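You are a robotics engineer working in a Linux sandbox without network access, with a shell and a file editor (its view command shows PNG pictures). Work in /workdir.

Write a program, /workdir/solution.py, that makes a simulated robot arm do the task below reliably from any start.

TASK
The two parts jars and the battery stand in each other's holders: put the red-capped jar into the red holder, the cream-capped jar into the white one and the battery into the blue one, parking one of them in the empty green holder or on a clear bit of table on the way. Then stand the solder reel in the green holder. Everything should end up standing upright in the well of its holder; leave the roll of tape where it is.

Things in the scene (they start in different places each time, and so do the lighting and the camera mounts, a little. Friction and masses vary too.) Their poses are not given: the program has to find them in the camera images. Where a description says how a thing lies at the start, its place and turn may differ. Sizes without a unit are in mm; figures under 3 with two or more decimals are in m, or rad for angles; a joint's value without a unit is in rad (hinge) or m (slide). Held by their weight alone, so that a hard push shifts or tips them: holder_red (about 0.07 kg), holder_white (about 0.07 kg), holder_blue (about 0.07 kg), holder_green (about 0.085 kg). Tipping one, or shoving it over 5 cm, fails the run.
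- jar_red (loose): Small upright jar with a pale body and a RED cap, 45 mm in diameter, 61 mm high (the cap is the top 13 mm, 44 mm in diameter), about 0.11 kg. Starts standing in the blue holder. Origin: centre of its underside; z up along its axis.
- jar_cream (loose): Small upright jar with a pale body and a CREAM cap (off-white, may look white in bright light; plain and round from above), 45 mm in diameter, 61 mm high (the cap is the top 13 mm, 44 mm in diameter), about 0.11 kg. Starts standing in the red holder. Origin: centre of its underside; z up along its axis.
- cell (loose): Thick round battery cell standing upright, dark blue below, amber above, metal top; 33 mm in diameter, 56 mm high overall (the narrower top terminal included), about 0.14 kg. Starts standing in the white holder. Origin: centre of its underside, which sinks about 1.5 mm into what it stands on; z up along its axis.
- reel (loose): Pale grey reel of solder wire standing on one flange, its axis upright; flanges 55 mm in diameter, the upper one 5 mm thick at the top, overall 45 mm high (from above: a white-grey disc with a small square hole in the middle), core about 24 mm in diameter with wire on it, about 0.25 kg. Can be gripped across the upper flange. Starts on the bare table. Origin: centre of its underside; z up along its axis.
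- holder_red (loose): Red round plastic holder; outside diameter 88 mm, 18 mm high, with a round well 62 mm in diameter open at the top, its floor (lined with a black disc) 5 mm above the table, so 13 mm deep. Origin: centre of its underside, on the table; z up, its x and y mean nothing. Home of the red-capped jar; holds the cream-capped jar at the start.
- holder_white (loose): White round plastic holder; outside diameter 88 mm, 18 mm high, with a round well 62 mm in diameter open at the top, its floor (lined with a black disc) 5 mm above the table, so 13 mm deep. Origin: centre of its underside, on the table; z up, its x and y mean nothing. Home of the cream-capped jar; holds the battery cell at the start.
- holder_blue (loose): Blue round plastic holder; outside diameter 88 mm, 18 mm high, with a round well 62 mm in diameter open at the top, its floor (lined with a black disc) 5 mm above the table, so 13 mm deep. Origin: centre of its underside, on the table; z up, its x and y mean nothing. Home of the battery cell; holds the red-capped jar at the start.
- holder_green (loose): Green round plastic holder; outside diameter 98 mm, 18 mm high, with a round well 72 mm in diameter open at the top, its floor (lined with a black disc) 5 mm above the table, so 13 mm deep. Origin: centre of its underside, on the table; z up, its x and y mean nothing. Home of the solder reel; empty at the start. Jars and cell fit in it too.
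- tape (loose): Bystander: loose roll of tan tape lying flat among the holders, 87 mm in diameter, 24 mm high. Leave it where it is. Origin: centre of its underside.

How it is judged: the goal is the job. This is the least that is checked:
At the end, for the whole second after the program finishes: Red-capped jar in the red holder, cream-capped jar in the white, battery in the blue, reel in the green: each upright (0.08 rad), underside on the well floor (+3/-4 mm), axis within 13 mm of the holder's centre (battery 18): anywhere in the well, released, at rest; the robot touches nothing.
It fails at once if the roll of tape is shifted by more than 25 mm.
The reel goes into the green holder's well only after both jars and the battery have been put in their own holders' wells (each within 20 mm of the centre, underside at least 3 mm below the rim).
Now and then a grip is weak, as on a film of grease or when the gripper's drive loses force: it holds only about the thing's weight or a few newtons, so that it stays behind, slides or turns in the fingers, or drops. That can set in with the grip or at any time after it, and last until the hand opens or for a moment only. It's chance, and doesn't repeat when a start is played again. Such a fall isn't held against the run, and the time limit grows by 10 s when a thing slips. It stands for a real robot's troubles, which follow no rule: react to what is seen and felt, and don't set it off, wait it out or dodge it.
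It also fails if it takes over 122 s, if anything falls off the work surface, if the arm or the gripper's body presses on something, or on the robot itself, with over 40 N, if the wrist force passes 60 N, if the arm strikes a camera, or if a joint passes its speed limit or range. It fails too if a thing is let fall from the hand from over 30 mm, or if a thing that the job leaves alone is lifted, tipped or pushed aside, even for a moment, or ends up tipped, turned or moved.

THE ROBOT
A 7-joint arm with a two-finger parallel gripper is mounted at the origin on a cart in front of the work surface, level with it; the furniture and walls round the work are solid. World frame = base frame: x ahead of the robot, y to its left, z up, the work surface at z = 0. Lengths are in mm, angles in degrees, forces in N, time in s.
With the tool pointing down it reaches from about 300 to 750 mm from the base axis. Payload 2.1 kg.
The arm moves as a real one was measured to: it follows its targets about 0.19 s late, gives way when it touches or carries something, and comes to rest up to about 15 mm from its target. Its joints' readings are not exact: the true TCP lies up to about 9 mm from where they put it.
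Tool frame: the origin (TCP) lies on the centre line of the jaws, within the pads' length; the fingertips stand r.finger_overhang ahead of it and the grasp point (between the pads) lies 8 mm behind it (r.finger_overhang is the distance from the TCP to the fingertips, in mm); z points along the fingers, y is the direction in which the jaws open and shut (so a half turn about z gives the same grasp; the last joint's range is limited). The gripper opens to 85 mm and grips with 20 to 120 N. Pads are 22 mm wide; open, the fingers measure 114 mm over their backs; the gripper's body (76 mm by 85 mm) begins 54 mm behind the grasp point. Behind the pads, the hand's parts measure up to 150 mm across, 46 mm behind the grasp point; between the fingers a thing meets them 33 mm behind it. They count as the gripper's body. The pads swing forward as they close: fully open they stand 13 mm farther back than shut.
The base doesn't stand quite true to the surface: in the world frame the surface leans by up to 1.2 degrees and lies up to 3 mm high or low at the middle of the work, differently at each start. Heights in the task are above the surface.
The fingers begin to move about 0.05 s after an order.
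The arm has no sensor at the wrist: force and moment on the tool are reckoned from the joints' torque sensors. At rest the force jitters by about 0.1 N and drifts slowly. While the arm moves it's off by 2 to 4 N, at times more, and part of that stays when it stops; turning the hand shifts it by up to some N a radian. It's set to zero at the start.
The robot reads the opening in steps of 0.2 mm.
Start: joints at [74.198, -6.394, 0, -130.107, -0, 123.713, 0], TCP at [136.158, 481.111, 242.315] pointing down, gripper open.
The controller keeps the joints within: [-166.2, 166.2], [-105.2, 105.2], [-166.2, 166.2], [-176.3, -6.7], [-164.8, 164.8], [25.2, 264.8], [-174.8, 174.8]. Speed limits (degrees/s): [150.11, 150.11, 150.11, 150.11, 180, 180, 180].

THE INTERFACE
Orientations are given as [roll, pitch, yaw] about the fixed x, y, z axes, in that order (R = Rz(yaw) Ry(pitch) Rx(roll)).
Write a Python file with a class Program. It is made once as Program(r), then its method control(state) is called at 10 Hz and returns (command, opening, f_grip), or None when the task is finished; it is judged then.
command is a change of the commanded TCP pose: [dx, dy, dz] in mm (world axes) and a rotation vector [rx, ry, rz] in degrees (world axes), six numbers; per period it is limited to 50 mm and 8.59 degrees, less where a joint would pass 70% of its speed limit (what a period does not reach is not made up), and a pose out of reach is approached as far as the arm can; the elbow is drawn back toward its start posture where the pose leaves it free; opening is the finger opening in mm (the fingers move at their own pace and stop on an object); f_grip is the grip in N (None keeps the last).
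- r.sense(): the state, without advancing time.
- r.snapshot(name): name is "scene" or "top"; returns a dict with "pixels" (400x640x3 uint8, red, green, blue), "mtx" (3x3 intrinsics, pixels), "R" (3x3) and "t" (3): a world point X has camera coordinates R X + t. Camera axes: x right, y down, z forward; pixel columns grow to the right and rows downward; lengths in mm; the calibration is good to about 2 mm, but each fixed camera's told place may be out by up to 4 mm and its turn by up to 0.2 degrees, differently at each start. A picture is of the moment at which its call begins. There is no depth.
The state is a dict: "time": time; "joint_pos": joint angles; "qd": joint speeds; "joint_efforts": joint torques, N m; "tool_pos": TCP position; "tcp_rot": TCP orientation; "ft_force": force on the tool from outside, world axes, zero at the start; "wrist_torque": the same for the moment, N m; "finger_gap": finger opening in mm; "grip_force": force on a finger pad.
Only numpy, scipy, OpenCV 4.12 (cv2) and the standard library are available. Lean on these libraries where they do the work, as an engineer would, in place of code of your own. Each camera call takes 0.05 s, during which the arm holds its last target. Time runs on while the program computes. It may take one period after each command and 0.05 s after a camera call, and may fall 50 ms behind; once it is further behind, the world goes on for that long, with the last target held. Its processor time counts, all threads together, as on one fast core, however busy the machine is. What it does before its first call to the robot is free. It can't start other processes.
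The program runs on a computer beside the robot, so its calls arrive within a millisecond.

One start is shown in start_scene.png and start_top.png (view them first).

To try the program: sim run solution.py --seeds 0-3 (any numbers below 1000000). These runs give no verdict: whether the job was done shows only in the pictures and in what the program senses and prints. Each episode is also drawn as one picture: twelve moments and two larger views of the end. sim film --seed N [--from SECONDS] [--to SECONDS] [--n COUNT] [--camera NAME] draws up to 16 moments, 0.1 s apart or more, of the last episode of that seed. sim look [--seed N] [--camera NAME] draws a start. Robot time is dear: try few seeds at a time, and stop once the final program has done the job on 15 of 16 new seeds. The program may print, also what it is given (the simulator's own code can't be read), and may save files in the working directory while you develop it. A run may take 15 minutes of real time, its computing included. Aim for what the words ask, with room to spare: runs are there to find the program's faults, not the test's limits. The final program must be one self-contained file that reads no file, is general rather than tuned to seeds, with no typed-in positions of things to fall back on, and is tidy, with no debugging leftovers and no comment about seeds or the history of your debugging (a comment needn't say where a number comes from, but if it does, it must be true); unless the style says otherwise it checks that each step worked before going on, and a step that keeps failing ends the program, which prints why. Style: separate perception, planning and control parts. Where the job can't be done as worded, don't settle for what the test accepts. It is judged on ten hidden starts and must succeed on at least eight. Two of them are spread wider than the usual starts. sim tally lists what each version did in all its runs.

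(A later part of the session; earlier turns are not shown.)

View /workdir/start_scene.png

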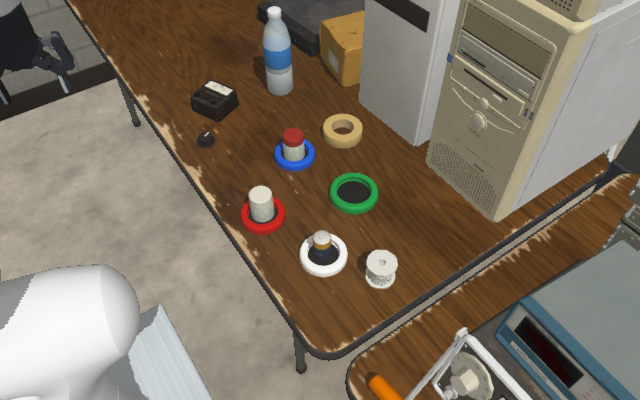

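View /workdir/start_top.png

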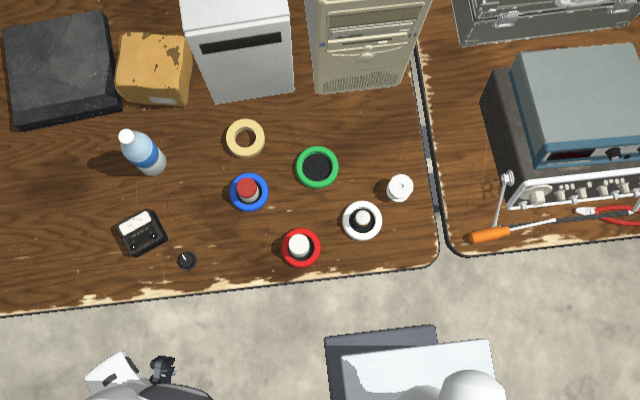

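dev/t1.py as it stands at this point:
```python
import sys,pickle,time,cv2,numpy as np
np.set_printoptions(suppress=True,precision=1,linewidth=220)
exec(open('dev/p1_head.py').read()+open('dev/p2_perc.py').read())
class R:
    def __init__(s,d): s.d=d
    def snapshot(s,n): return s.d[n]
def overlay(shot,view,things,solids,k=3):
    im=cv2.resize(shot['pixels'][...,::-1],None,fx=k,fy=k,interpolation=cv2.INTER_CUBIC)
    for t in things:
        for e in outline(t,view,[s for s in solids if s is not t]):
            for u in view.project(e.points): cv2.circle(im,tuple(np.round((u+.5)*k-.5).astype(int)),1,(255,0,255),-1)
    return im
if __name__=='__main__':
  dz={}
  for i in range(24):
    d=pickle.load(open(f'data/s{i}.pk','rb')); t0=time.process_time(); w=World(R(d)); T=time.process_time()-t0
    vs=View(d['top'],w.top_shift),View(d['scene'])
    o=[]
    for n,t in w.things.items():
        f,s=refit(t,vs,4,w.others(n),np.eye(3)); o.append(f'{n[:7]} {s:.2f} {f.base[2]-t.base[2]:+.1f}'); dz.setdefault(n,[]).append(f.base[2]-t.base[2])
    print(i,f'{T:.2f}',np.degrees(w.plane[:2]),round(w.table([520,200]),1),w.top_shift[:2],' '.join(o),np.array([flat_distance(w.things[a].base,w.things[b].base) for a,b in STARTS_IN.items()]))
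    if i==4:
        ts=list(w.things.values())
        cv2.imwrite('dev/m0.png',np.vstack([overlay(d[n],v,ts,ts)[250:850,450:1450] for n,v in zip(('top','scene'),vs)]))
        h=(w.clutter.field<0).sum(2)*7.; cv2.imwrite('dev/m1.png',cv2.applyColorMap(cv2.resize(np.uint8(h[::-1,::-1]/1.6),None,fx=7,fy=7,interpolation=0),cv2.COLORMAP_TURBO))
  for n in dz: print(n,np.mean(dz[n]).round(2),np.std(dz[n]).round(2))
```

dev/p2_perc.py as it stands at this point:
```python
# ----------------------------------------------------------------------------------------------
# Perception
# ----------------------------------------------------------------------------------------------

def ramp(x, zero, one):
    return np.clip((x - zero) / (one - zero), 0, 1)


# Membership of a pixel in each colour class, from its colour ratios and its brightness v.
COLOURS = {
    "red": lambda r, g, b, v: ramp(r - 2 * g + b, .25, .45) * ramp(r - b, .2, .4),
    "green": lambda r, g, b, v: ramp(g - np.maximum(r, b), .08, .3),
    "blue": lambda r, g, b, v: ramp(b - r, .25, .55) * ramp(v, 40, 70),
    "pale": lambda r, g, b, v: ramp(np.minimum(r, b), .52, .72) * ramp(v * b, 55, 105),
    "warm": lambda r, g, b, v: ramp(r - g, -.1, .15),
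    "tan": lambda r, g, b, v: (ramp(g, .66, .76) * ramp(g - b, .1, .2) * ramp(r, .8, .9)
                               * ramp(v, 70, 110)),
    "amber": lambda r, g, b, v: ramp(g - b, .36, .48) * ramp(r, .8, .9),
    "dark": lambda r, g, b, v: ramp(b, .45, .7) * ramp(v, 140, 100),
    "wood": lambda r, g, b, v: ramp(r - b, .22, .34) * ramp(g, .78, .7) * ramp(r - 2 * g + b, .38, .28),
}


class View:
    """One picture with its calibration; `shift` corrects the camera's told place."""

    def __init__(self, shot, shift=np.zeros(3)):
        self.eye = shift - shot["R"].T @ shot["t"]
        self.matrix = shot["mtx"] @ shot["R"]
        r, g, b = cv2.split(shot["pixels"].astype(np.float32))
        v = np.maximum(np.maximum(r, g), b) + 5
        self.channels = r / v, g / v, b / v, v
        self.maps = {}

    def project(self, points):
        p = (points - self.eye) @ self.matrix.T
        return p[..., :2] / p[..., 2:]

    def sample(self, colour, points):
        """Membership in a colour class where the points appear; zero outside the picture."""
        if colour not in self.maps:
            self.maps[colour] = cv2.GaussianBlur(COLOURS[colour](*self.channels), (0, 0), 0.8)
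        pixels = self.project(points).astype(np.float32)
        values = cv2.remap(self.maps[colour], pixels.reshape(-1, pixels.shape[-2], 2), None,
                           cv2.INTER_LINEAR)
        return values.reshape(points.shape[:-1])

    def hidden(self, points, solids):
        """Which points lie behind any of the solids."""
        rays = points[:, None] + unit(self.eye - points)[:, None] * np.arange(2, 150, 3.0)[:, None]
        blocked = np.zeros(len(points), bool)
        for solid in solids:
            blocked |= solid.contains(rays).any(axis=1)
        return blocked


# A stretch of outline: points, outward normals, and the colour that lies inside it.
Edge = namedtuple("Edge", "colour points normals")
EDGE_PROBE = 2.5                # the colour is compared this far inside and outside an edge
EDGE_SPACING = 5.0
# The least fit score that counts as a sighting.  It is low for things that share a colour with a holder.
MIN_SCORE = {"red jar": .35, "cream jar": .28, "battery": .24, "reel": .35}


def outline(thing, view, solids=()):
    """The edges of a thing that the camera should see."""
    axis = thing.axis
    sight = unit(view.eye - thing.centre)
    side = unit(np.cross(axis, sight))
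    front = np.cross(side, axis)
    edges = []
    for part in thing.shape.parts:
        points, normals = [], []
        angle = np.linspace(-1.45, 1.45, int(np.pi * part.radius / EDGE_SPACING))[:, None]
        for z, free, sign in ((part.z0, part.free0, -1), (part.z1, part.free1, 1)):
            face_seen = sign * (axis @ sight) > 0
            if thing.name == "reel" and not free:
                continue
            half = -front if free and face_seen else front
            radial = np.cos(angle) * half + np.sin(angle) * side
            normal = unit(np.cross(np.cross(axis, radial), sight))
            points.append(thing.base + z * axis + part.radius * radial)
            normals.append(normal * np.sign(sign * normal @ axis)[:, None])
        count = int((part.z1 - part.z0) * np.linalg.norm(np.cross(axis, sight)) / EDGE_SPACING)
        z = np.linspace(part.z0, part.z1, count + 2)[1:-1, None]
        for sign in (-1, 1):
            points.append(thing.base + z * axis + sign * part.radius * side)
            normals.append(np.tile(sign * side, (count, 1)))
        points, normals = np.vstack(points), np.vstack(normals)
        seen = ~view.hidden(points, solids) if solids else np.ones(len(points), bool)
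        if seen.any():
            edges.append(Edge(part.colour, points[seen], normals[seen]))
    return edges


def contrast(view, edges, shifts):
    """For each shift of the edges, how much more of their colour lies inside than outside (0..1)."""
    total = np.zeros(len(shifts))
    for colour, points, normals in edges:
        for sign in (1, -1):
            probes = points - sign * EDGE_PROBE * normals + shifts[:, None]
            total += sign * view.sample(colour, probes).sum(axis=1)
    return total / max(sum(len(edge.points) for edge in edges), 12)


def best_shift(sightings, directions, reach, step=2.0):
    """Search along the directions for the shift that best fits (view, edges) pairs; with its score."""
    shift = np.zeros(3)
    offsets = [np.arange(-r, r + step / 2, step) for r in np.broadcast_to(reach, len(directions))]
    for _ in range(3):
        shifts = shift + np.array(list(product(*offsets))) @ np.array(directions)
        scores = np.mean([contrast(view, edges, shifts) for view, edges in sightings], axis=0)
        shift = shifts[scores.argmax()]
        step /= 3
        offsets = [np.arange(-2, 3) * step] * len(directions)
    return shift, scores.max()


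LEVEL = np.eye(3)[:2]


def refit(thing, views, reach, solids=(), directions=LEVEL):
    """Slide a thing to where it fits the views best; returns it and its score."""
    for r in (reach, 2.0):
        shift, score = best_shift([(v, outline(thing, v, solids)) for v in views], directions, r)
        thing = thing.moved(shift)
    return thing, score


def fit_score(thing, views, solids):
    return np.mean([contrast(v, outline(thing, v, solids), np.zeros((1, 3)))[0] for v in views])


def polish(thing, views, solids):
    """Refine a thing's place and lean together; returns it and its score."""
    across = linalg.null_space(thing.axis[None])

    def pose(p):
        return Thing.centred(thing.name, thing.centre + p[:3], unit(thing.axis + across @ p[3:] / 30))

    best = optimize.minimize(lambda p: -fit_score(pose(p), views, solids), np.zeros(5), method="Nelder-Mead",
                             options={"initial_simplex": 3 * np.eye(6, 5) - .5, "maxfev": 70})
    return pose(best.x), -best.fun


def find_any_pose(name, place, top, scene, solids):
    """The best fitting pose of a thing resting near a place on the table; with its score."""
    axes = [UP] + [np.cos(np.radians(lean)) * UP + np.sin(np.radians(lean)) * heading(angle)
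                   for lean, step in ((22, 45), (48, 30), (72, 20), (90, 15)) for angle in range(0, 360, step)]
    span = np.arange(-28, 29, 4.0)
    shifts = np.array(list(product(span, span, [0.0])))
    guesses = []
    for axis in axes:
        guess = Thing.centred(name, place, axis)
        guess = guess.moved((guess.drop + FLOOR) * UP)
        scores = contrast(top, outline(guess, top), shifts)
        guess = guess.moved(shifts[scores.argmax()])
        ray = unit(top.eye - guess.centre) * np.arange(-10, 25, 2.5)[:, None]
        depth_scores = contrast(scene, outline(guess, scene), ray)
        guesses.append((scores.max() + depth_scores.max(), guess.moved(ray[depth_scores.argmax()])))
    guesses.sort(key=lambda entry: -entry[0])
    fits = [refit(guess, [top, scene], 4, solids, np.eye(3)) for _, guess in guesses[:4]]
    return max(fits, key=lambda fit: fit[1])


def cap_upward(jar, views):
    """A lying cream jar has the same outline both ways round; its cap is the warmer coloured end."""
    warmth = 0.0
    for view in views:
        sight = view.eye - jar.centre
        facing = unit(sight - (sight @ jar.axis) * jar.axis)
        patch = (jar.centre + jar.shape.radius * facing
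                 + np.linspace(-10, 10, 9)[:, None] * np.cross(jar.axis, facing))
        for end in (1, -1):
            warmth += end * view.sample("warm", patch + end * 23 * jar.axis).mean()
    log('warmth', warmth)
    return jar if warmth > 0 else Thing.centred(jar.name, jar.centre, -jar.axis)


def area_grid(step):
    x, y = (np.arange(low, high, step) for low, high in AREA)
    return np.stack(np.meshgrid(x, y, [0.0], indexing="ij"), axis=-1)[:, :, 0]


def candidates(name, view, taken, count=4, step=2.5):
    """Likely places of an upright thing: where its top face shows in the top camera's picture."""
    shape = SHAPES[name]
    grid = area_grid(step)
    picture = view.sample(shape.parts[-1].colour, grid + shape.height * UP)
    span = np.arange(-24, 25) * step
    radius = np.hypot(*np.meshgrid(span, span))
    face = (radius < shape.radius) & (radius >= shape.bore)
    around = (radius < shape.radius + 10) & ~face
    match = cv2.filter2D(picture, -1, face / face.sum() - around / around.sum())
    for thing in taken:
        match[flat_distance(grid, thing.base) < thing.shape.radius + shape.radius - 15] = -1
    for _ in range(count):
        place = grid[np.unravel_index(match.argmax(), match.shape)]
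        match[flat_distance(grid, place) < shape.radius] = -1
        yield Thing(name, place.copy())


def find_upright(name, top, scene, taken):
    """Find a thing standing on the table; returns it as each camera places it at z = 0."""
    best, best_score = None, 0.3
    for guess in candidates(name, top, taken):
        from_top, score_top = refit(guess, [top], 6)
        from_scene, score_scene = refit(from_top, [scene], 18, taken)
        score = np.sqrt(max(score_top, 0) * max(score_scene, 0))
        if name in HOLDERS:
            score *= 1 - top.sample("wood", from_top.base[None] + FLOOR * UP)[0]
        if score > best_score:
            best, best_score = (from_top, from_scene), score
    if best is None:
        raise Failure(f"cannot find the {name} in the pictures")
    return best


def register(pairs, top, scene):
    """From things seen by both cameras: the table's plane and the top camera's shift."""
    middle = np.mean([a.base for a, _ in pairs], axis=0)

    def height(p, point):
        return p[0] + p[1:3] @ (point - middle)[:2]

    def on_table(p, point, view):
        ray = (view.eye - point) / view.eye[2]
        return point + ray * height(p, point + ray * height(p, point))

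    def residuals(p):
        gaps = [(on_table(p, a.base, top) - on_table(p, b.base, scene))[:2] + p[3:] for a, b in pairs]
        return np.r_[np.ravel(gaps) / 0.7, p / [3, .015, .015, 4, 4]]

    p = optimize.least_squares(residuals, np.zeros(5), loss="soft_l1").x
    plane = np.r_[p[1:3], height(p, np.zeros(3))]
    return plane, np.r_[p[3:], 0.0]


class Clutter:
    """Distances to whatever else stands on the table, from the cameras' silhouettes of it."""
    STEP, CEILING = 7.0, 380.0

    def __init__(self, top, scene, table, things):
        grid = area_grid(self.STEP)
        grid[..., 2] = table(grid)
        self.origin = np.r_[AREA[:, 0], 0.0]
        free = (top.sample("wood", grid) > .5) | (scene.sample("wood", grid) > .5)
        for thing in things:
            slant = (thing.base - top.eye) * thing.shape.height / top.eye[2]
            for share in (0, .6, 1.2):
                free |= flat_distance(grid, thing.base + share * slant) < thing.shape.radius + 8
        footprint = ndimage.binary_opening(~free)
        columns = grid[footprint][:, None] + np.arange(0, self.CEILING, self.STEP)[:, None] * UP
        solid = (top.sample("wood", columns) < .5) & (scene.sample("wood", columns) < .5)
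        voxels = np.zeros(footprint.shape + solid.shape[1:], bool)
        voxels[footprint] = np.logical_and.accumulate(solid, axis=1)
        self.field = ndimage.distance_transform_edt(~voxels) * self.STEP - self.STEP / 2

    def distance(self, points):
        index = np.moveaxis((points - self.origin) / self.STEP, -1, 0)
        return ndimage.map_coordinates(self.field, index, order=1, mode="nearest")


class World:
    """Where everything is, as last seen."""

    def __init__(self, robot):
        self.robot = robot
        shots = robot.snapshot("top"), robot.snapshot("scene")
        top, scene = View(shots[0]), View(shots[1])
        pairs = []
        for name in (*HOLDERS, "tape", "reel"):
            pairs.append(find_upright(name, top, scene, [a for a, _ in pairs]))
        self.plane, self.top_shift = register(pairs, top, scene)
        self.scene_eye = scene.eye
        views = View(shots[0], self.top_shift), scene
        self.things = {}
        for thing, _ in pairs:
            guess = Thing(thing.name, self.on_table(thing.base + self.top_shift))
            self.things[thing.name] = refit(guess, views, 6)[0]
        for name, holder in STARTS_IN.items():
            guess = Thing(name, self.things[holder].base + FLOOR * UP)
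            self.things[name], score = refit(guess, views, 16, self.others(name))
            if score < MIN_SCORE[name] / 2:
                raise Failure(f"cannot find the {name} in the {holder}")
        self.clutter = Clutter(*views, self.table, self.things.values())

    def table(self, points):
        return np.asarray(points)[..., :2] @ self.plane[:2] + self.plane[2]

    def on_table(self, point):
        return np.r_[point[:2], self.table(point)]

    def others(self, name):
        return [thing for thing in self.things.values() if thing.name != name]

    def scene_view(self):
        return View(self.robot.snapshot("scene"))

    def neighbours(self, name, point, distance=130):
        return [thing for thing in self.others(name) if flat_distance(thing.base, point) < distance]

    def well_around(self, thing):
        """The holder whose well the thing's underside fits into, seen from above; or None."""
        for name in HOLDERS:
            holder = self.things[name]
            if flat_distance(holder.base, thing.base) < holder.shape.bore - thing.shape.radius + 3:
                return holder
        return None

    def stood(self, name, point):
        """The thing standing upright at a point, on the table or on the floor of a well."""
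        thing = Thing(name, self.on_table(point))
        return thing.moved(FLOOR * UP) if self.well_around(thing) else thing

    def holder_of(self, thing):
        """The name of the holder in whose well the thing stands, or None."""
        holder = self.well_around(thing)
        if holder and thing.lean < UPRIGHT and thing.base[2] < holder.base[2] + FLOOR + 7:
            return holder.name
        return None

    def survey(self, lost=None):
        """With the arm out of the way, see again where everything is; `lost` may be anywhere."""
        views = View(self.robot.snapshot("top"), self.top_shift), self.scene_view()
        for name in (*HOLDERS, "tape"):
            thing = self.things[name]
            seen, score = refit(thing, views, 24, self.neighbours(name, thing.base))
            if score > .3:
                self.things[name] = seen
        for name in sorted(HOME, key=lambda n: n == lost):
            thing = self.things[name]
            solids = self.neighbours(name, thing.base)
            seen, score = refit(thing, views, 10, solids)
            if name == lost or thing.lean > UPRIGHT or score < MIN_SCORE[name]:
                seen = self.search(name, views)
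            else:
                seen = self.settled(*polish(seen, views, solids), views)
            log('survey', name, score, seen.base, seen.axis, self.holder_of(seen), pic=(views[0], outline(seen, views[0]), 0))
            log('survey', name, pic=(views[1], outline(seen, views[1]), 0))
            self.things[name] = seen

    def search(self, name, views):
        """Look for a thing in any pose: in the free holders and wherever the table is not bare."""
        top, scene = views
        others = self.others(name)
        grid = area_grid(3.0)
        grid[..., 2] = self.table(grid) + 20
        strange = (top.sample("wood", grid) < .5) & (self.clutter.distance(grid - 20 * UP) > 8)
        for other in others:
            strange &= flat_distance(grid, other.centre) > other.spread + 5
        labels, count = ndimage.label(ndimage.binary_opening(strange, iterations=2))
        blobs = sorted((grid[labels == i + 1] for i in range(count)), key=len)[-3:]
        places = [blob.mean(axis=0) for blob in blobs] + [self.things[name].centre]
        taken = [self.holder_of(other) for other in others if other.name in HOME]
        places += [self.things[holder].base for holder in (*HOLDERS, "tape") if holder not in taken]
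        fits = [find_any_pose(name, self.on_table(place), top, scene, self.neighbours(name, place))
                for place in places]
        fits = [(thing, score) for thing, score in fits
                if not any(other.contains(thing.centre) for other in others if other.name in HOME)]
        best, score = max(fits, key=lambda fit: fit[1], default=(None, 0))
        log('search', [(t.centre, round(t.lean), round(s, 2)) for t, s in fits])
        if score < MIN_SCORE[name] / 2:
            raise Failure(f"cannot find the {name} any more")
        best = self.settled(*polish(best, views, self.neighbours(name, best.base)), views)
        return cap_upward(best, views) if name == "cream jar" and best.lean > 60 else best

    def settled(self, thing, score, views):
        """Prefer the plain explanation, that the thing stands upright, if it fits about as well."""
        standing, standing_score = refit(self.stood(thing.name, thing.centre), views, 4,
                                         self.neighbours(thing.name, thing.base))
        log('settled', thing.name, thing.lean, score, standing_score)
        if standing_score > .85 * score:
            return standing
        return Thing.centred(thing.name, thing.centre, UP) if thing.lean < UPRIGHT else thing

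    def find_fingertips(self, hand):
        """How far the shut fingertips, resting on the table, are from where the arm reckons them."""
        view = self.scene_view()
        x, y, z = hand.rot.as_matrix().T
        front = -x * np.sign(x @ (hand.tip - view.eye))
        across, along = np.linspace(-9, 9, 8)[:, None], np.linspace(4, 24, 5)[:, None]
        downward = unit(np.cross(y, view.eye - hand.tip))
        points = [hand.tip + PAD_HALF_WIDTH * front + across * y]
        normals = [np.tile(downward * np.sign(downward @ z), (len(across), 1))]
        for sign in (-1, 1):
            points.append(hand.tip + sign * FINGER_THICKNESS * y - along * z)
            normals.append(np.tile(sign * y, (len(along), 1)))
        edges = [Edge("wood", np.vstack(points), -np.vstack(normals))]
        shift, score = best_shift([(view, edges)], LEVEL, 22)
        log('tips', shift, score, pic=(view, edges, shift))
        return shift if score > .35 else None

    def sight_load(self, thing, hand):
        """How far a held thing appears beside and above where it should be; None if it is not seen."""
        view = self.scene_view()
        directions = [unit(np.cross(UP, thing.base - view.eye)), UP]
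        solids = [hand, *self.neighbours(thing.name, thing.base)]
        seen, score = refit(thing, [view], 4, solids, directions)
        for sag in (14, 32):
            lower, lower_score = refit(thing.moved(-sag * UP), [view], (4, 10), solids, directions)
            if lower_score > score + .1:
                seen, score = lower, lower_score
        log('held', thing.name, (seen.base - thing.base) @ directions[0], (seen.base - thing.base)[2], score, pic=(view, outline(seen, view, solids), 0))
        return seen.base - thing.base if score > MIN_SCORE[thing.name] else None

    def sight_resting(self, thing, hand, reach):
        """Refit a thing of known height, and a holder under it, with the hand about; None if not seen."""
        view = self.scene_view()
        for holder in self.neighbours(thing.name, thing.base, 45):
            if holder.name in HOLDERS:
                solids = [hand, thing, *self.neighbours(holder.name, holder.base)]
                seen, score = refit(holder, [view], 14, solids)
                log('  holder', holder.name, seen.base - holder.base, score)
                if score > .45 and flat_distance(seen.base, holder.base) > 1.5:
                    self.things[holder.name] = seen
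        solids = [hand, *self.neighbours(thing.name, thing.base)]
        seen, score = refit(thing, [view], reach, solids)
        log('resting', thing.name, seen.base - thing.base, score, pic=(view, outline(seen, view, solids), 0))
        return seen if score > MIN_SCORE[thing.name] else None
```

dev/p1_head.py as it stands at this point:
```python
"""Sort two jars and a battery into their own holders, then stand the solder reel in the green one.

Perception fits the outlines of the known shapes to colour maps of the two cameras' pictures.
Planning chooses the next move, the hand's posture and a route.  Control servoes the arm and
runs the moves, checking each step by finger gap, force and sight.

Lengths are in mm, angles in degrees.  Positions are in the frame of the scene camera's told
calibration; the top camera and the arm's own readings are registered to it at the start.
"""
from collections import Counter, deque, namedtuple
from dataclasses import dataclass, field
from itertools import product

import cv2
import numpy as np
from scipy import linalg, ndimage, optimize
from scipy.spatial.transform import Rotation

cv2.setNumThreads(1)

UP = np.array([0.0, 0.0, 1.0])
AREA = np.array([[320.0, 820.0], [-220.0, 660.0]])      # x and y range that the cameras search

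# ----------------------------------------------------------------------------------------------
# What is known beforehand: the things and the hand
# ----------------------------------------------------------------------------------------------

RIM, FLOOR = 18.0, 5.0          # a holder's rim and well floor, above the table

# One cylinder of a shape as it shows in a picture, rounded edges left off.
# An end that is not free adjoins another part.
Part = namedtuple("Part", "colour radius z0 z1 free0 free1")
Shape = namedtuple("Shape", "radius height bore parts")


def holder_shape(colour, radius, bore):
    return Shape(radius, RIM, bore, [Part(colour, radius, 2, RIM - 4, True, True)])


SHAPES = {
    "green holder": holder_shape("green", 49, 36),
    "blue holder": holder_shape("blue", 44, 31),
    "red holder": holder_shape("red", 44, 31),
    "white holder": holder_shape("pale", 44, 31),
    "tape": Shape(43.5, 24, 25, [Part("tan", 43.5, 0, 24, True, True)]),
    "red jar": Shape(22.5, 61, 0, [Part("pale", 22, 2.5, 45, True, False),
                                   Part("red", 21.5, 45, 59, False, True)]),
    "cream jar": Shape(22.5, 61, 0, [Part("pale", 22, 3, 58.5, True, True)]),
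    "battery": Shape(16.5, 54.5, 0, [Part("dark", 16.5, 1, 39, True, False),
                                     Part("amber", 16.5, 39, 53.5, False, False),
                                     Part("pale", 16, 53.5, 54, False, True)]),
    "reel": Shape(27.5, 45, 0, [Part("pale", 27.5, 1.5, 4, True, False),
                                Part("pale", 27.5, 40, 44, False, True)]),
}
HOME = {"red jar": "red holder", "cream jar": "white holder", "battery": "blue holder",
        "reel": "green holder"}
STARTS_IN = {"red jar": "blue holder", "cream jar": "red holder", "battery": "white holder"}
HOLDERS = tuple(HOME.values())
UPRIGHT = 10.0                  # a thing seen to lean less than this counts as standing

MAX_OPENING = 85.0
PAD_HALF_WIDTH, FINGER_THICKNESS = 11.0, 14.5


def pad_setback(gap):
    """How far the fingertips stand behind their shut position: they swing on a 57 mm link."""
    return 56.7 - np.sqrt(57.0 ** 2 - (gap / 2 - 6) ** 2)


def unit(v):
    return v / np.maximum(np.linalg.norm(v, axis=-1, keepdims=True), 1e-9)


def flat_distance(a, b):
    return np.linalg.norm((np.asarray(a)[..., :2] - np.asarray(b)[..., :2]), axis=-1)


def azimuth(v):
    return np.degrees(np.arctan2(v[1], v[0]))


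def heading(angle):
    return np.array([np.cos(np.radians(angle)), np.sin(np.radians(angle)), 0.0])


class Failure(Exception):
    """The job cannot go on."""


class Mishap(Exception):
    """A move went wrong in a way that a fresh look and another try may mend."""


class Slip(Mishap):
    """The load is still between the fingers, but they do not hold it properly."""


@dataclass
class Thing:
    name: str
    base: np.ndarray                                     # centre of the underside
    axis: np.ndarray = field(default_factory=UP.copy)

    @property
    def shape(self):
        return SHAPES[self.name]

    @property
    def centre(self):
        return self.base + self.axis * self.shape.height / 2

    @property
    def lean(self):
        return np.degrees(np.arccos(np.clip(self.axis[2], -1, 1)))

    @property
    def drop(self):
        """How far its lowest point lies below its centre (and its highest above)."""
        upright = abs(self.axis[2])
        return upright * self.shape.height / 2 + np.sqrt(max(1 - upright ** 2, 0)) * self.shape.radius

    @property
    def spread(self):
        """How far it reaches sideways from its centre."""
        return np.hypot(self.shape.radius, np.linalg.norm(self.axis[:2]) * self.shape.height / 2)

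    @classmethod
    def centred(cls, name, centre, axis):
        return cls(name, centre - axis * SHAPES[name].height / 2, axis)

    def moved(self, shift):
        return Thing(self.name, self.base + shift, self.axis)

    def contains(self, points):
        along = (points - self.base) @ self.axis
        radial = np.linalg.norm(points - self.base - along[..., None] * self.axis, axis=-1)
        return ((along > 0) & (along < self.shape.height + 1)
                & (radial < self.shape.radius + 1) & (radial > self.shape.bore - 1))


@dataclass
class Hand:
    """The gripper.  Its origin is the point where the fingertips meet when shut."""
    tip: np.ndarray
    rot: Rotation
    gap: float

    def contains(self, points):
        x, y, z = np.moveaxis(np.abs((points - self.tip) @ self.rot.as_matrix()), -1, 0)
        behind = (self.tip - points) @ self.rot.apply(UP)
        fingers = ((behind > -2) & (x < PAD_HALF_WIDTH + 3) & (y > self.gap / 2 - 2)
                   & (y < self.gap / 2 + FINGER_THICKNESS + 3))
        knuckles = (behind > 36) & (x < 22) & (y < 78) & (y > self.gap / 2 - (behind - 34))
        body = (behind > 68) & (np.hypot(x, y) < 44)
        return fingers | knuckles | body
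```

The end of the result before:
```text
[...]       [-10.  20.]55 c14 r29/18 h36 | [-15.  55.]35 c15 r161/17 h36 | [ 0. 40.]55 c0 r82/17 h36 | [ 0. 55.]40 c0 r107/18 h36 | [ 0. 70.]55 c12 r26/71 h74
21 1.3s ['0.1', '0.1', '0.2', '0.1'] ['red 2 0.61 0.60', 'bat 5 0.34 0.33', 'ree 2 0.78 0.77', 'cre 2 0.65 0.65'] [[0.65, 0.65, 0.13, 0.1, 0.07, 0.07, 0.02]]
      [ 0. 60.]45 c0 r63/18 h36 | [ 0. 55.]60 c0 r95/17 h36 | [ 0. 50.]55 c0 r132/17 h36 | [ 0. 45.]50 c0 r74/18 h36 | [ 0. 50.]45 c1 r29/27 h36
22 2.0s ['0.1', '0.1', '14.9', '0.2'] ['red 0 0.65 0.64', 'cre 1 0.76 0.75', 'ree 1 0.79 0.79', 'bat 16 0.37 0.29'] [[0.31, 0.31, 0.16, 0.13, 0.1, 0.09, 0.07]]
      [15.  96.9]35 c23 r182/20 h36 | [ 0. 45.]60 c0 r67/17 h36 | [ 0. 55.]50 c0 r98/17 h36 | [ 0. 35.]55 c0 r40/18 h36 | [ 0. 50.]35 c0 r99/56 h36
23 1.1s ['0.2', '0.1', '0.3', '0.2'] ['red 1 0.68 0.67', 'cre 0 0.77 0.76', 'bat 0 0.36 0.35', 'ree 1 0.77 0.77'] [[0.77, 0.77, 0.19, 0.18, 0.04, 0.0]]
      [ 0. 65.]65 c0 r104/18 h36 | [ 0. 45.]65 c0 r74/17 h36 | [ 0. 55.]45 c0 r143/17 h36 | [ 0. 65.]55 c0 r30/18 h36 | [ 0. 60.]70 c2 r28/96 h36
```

```bash
cd /workdir; python3 - <<'E'
s=open('dev/p2_perc.py').read()
a=s.index('def outline(');b=s.index('def contrast(')
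s=s[:a]+'''def camouflaged(points, colour, view, solids):
    """Which points are seen against a holder, or the black floor of its well, of their own colour."""
    result = np.zeros(len(points), bool)
    rays = points - view.eye
    for holder in solids:
        if isinstance(holder, Thing) and holder.name in HOLDERS:
            backdrop = points + rays * ((holder.base[2] + RIM / 2 - points[:, 2]) / rays[:, 2])[:, None]
            radial = flat_distance(backdrop, holder.base)
            if colour == "dark":
                result |= radial < holder.shape.bore + 4
            elif colour == holder.shape.parts[0].colour:
                result |= (radial > holder.shape.bore - 4) & (radial < holder.shape.radius + 4)
    return result


def outline(thing, view, solids=()):
    """The edges of a thing that the camera should be able to make out among the solids."""
    axis = thing.axis
    sight = unit(view.eye - thing.centre)
    side = unit(np.cross(axis, sight))
    front = np.cross(side, axis)
    edges = []
    for part in thing.shape.parts:
        length = (part.z1 - part.z0) * (front @ sight)
        face_seen = part.free1 if axis @ sight > 0 else part.free0
        if length < 1.5 * EDGE_PROBE and not face_seen and part.free0 is not None and part.free1 is not None:
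            continue
        points, normals = [], []
        angle = np.linspace(-1.45, 1.45, int(np.pi * part.radius / EDGE_SPACING))[:, None]
        for z, free, sign in ((part.z0, part.free0, -1), (part.z1, part.free1, 1)):
            if free is None:
                continue
            half = -front if free and sign * (axis @ sight) > 0 else front
            radial = np.cos(angle) * half + np.sin(angle) * side
            normal = unit(np.cross(np.cross(axis, radial), sight))
            points.append(thing.base + z * axis + part.radius * radial)
            normals.append(normal * np.sign(sign * normal @ axis)[:, None])
        z = np.linspace(part.z0, part.z1, int(length / EDGE_SPACING) + 2)[1:-1, None]
        for sign in (-1, 1):
            points.append(thing.base + z * axis + sign * part.radius * side)
            normals.append(np.tile(sign * side, (len(z), 1)))
        points, normals = np.vstack(points), np.vstack(normals)
        seen = ~(view.hidden(points, solids) | camouflaged(points, part.colour, view, solids))
        if seen.any():
            edges.append(Edge(part.colour, points[seen], normals[seen]))
    return edges


'''+s[b:]
s=s.replace('''        rays = points[:, None] + unit(self.eye - points)[:, None] * np.arange(2, 150, 3.0)[:, None]
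        blocked = np.zeros(len(points), bool)
        for solid in solids:
            blocked |= solid.contains(rays).any(axis=1)
        return blocked
''','''        if not solids:
            return np.zeros(len(points), bool)
        rays = points[:, None] + unit(self.eye - points)[:, None] * np.arange(2, 150, 3.0)[:, None]
        return np.any([solid.contains(rays) for solid in solids], axis=(0, 2))
''')
s=s.replace("face_seen and part.free0 is not None and part.free1 is not None:","face_seen and None not in (part.free0, part.free1):")
s=s.replace("max(sum(len(edge.points) for edge in edges), 12)","max(sum(len(edge.points) for edge in edges), 18)")
open('dev/p2_perc.py','w').write(s)
s=open('dev/p1_head.py').read()
s=s.replace('27.5, 1.5, 4, True, False','27.5, 1.5, 4, True, None').replace('27.5, 40, 44, False, True','27.5, 40, 44, None, True')
s=s.replace("# An end that is not free adjoins another part.","# Each end is free (True), adjoins a part of another colour (False), or shows no edge (None).")
open('dev/p1_head.py','w').write(s)
E
export OMP_NUM_THREADS=1 OPENBLAS_NUM_THREADS=1; sed 's/\[i%4\]/[2]/' dev/t3.py > dev/t3b.py; python3 dev/t3b.py | grep -v '|'
```

```text
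0 1.7s ['0.2', '0.3', '0.2', '0.2'] ['red 1 0.67 0.66', 'cre 1 0.81 0.80', 'ree 2 0.80 0.79', 'bat 2 0.45 0.44'] [[0.44, 0.44, 0.14, 0.13, 0.12, 0.07, 0.04]]
1 1.8s ['0.1', '0.1', '0.1', '0.1'] ['red 2 0.65 0.65', 'cre 0 0.78 0.78', 'ree 1 0.83 0.82', 'bat 1 0.54 0.54'] [[0.54, 0.54, 0.14, 0.1, 0.1, 0.07, 0.03]]
2 1.8s ['0.1', '0.2', '0.1', '0.1'] ['red 2 0.66 0.65', 'cre 2 0.72 0.71', 'ree 1 0.82 0.81', 'bat 0 0.59 0.59'] [[0.59, 0.59, 0.14, 0.11, 0.11, 0.07, 0.03]]
3 1.8s ['0.3', '0.2', '0.1', '0.0'] ['red 0 0.65 0.64', 'cre 1 0.72 0.71', 'ree 1 0.79 0.78', 'bat 3 0.53 0.54'] [[0.54, 0.54, 0.17, 0.14, 0.11, 0.06, 0.02]]
4 1.7s ['0.2', '0.1', '0.2', '0.1'] ['red 0 0.64 0.63', 'cre 1 0.75 0.73', 'ree 1 0.79 0.79', 'bat 0 0.51 0.50'] [[0.51, 0.5, 0.18, 0.14, 0.13, 0.06, 0.01]]
5 1.7s ['0.1', '0.2', '0.3', '0.1'] ['red 0 0.65 0.65', 'cre 0 0.74 0.74', 'ree 1 0.80 0.80', 'bat 2 0.39 0.37'] [[0.38, 0.38, 0.16, 0.15, 0.14, 0.07, 0.02]]
6 1.8s ['0.1', '0.1', '0.2', '0.0'] ['red 1 0.66 0.66', 'cre 0 0.75 0.74', 'ree 2 0.78 0.77', 'bat 2 0.47 0.44'] [[0.44, 0.44, 0.14, 0.13, 0.11, 0.05, 0.03]]
7 1.7s ['0.2', '0.1', '0.6', '0.1'] ['red 0 0.63 0.63', 'cre 1 0.73 0.72', 'ree 1 0.83 0.83', 'bat 2 0.41 0.32'] [[0.32, 0.32, 0.22, 0.15, 0.13, 0.06, 0.02]]
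8 1.7s ['0.1', '0.2', '0.0', '0.1'] ['red 1 0.68 0.68', 'cre 1 0.70 0.70', 'ree 1 0.77 0.77', 'bat 2 0.59 0.58'] [[0.58, 0.58, 0.2, 0.16, 0.08, 0.06, 0.01]]
9 1.7s ['0.1', '0.1', '0.2', '0.2'] ['red 1 0.61 0.60', 'cre 1 0.67 0.66', 'ree 1 0.83 0.82', 'bat 2 0.47 0.45'] [[0.46, 0.46, 0.15, 0.14, 0.13, 0.06, 0.01]]
10 1.7s ['0.2', '0.1', '0.2', '0.1'] ['red 2 0.66 0.65', 'cre 1 0.74 0.73', 'ree 1 0.83 0.82', 'bat 1 0.41 0.35'] [[0.35, 0.35, 0.15, 0.14, 0.12, 0.04, 0.03]]
11 1.7s ['0.1', '0.0', '0.2', '0.1'] ['red 0 0.66 0.66', 'cre 1 0.72 0.72', 'ree 0 0.82 0.81', 'bat 0 0.55 0.54'] [[0.54, 0.54, 0.13, 0.12, 0.1, 0.05, 0.03]]
12 1.8s ['0.1', '0.1', '0.2', '0.1'] ['red 2 0.62 0.61', 'cre 2 0.70 0.69', 'ree 2 0.81 0.81', 'bat 4 0.63 0.63'] [[0.63, 0.63, 0.21, 0.15, 0.15, 0.08, 0.02]]
13 1.7s ['0.2', '0.3', '0.1', '0.1'] ['red 2 0.66 0.67', 'cre 2 0.78 0.77', 'ree 1 0.79 0.79', 'bat 1 0.55 0.54'] [[0.55, 0.55, 0.13, 0.12, 0.09, 0.05, 0.02]]
14 1.7s ['0.1', '0.1', '0.2', '0.1'] ['red 3 0.67 0.66', 'cre 1 0.78 0.78', 'ree 1 0.82 0.82', 'bat 1 0.49 0.48'] [[0.49, 0.49, 0.31, 0.12, 0.12, 0.04, 0.03]]
15 1.7s ['0.0', '0.1', '11.9', '0.2'] ['red 0 0.64 0.64', 'cre 0 0.75 0.75', 'ree 1 0.83 0.83', 'bat 12 0.46 0.37'] [[0.41, 0.41, 0.14, 0.12, 0.11, 0.05, 0.02]]
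16 1.8s ['0.1', '0.1', '0.1', '0.1'] ['red 1 0.64 0.63', 'cre 1 0.70 0.69', 'ree 1 0.79 0.78', 'bat 3 0.55 0.53'] [[0.54, 0.53, 0.16, 0.14, 0.1, 0.06, 0.02]]
17 1.8s ['0.2', '0.2', '0.1', '0.1'] ['red 0 0.64 0.63', 'cre 2 0.67 0.66', 'ree 2 0.80 0.80', 'bat 2 0.53 0.52'] [[0.52, 0.52, 0.14, 0.11, 0.1, 0.03, 0.02]]
18 1.8s ['0.1', '0.2', '0.1', '0.3'] ['red 1 0.68 0.67', 'cre 1 0.78 0.78', 'ree 2 0.83 0.83', 'bat 1 0.47 0.46'] [[0.46, 0.46, 0.13, 0.12, 0.1, 0.03, 0.01]]
19 1.8s ['0.0', '0.1', '5.7', '0.1'] ['red 1 0.65 0.65', 'cre 1 0.71 0.71', 'ree 1 0.81 0.81', 'bat 8 0.43 0.36'] [[0.38, 0.37, 0.17, 0.17, 0.11, 0.04, 0.03]]
20 1.9s ['0.2', '0.1', '0.2', '0.2'] ['red 3 0.69 0.66', 'cre 2 0.81 0.78', 'ree 3 0.84 0.81', 'bat 0 0.44 0.44'] [[0.44, 0.44, 0.13, 0.12, 0.07, 0.03, 0.02]]
21 1.9s ['0.1', '0.2', '4.2', '0.1'] ['red 2 0.61 0.60', 'cre 1 0.65 0.65', 'ree 2 0.78 0.77', 'bat 9 0.47 0.37'] [[0.4, 0.4, 0.15, 0.14, 0.14, 0.06, 0.04]]
22 1.7s ['0.1', '0.1', '0.1', '0.2'] ['red 0 0.65 0.64', 'cre 1 0.76 0.75', 'ree 1 0.79 0.79', 'bat 0 0.52 0.52'] [[0.52, 0.52, 0.2, 0.13, 0.11, 0.07, 0.03]]
23 1.7s ['0.2', '0.1', '0.2', '0.4'] ['red 1 0.68 0.67', 'cre 0 0.77 0.76', 'ree 1 0.77 0.77', 'bat 1 0.58 0.57'] [[0.57, 0.57, 0.3, 0.13, 0.11, 0.02, 0.01]]
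```

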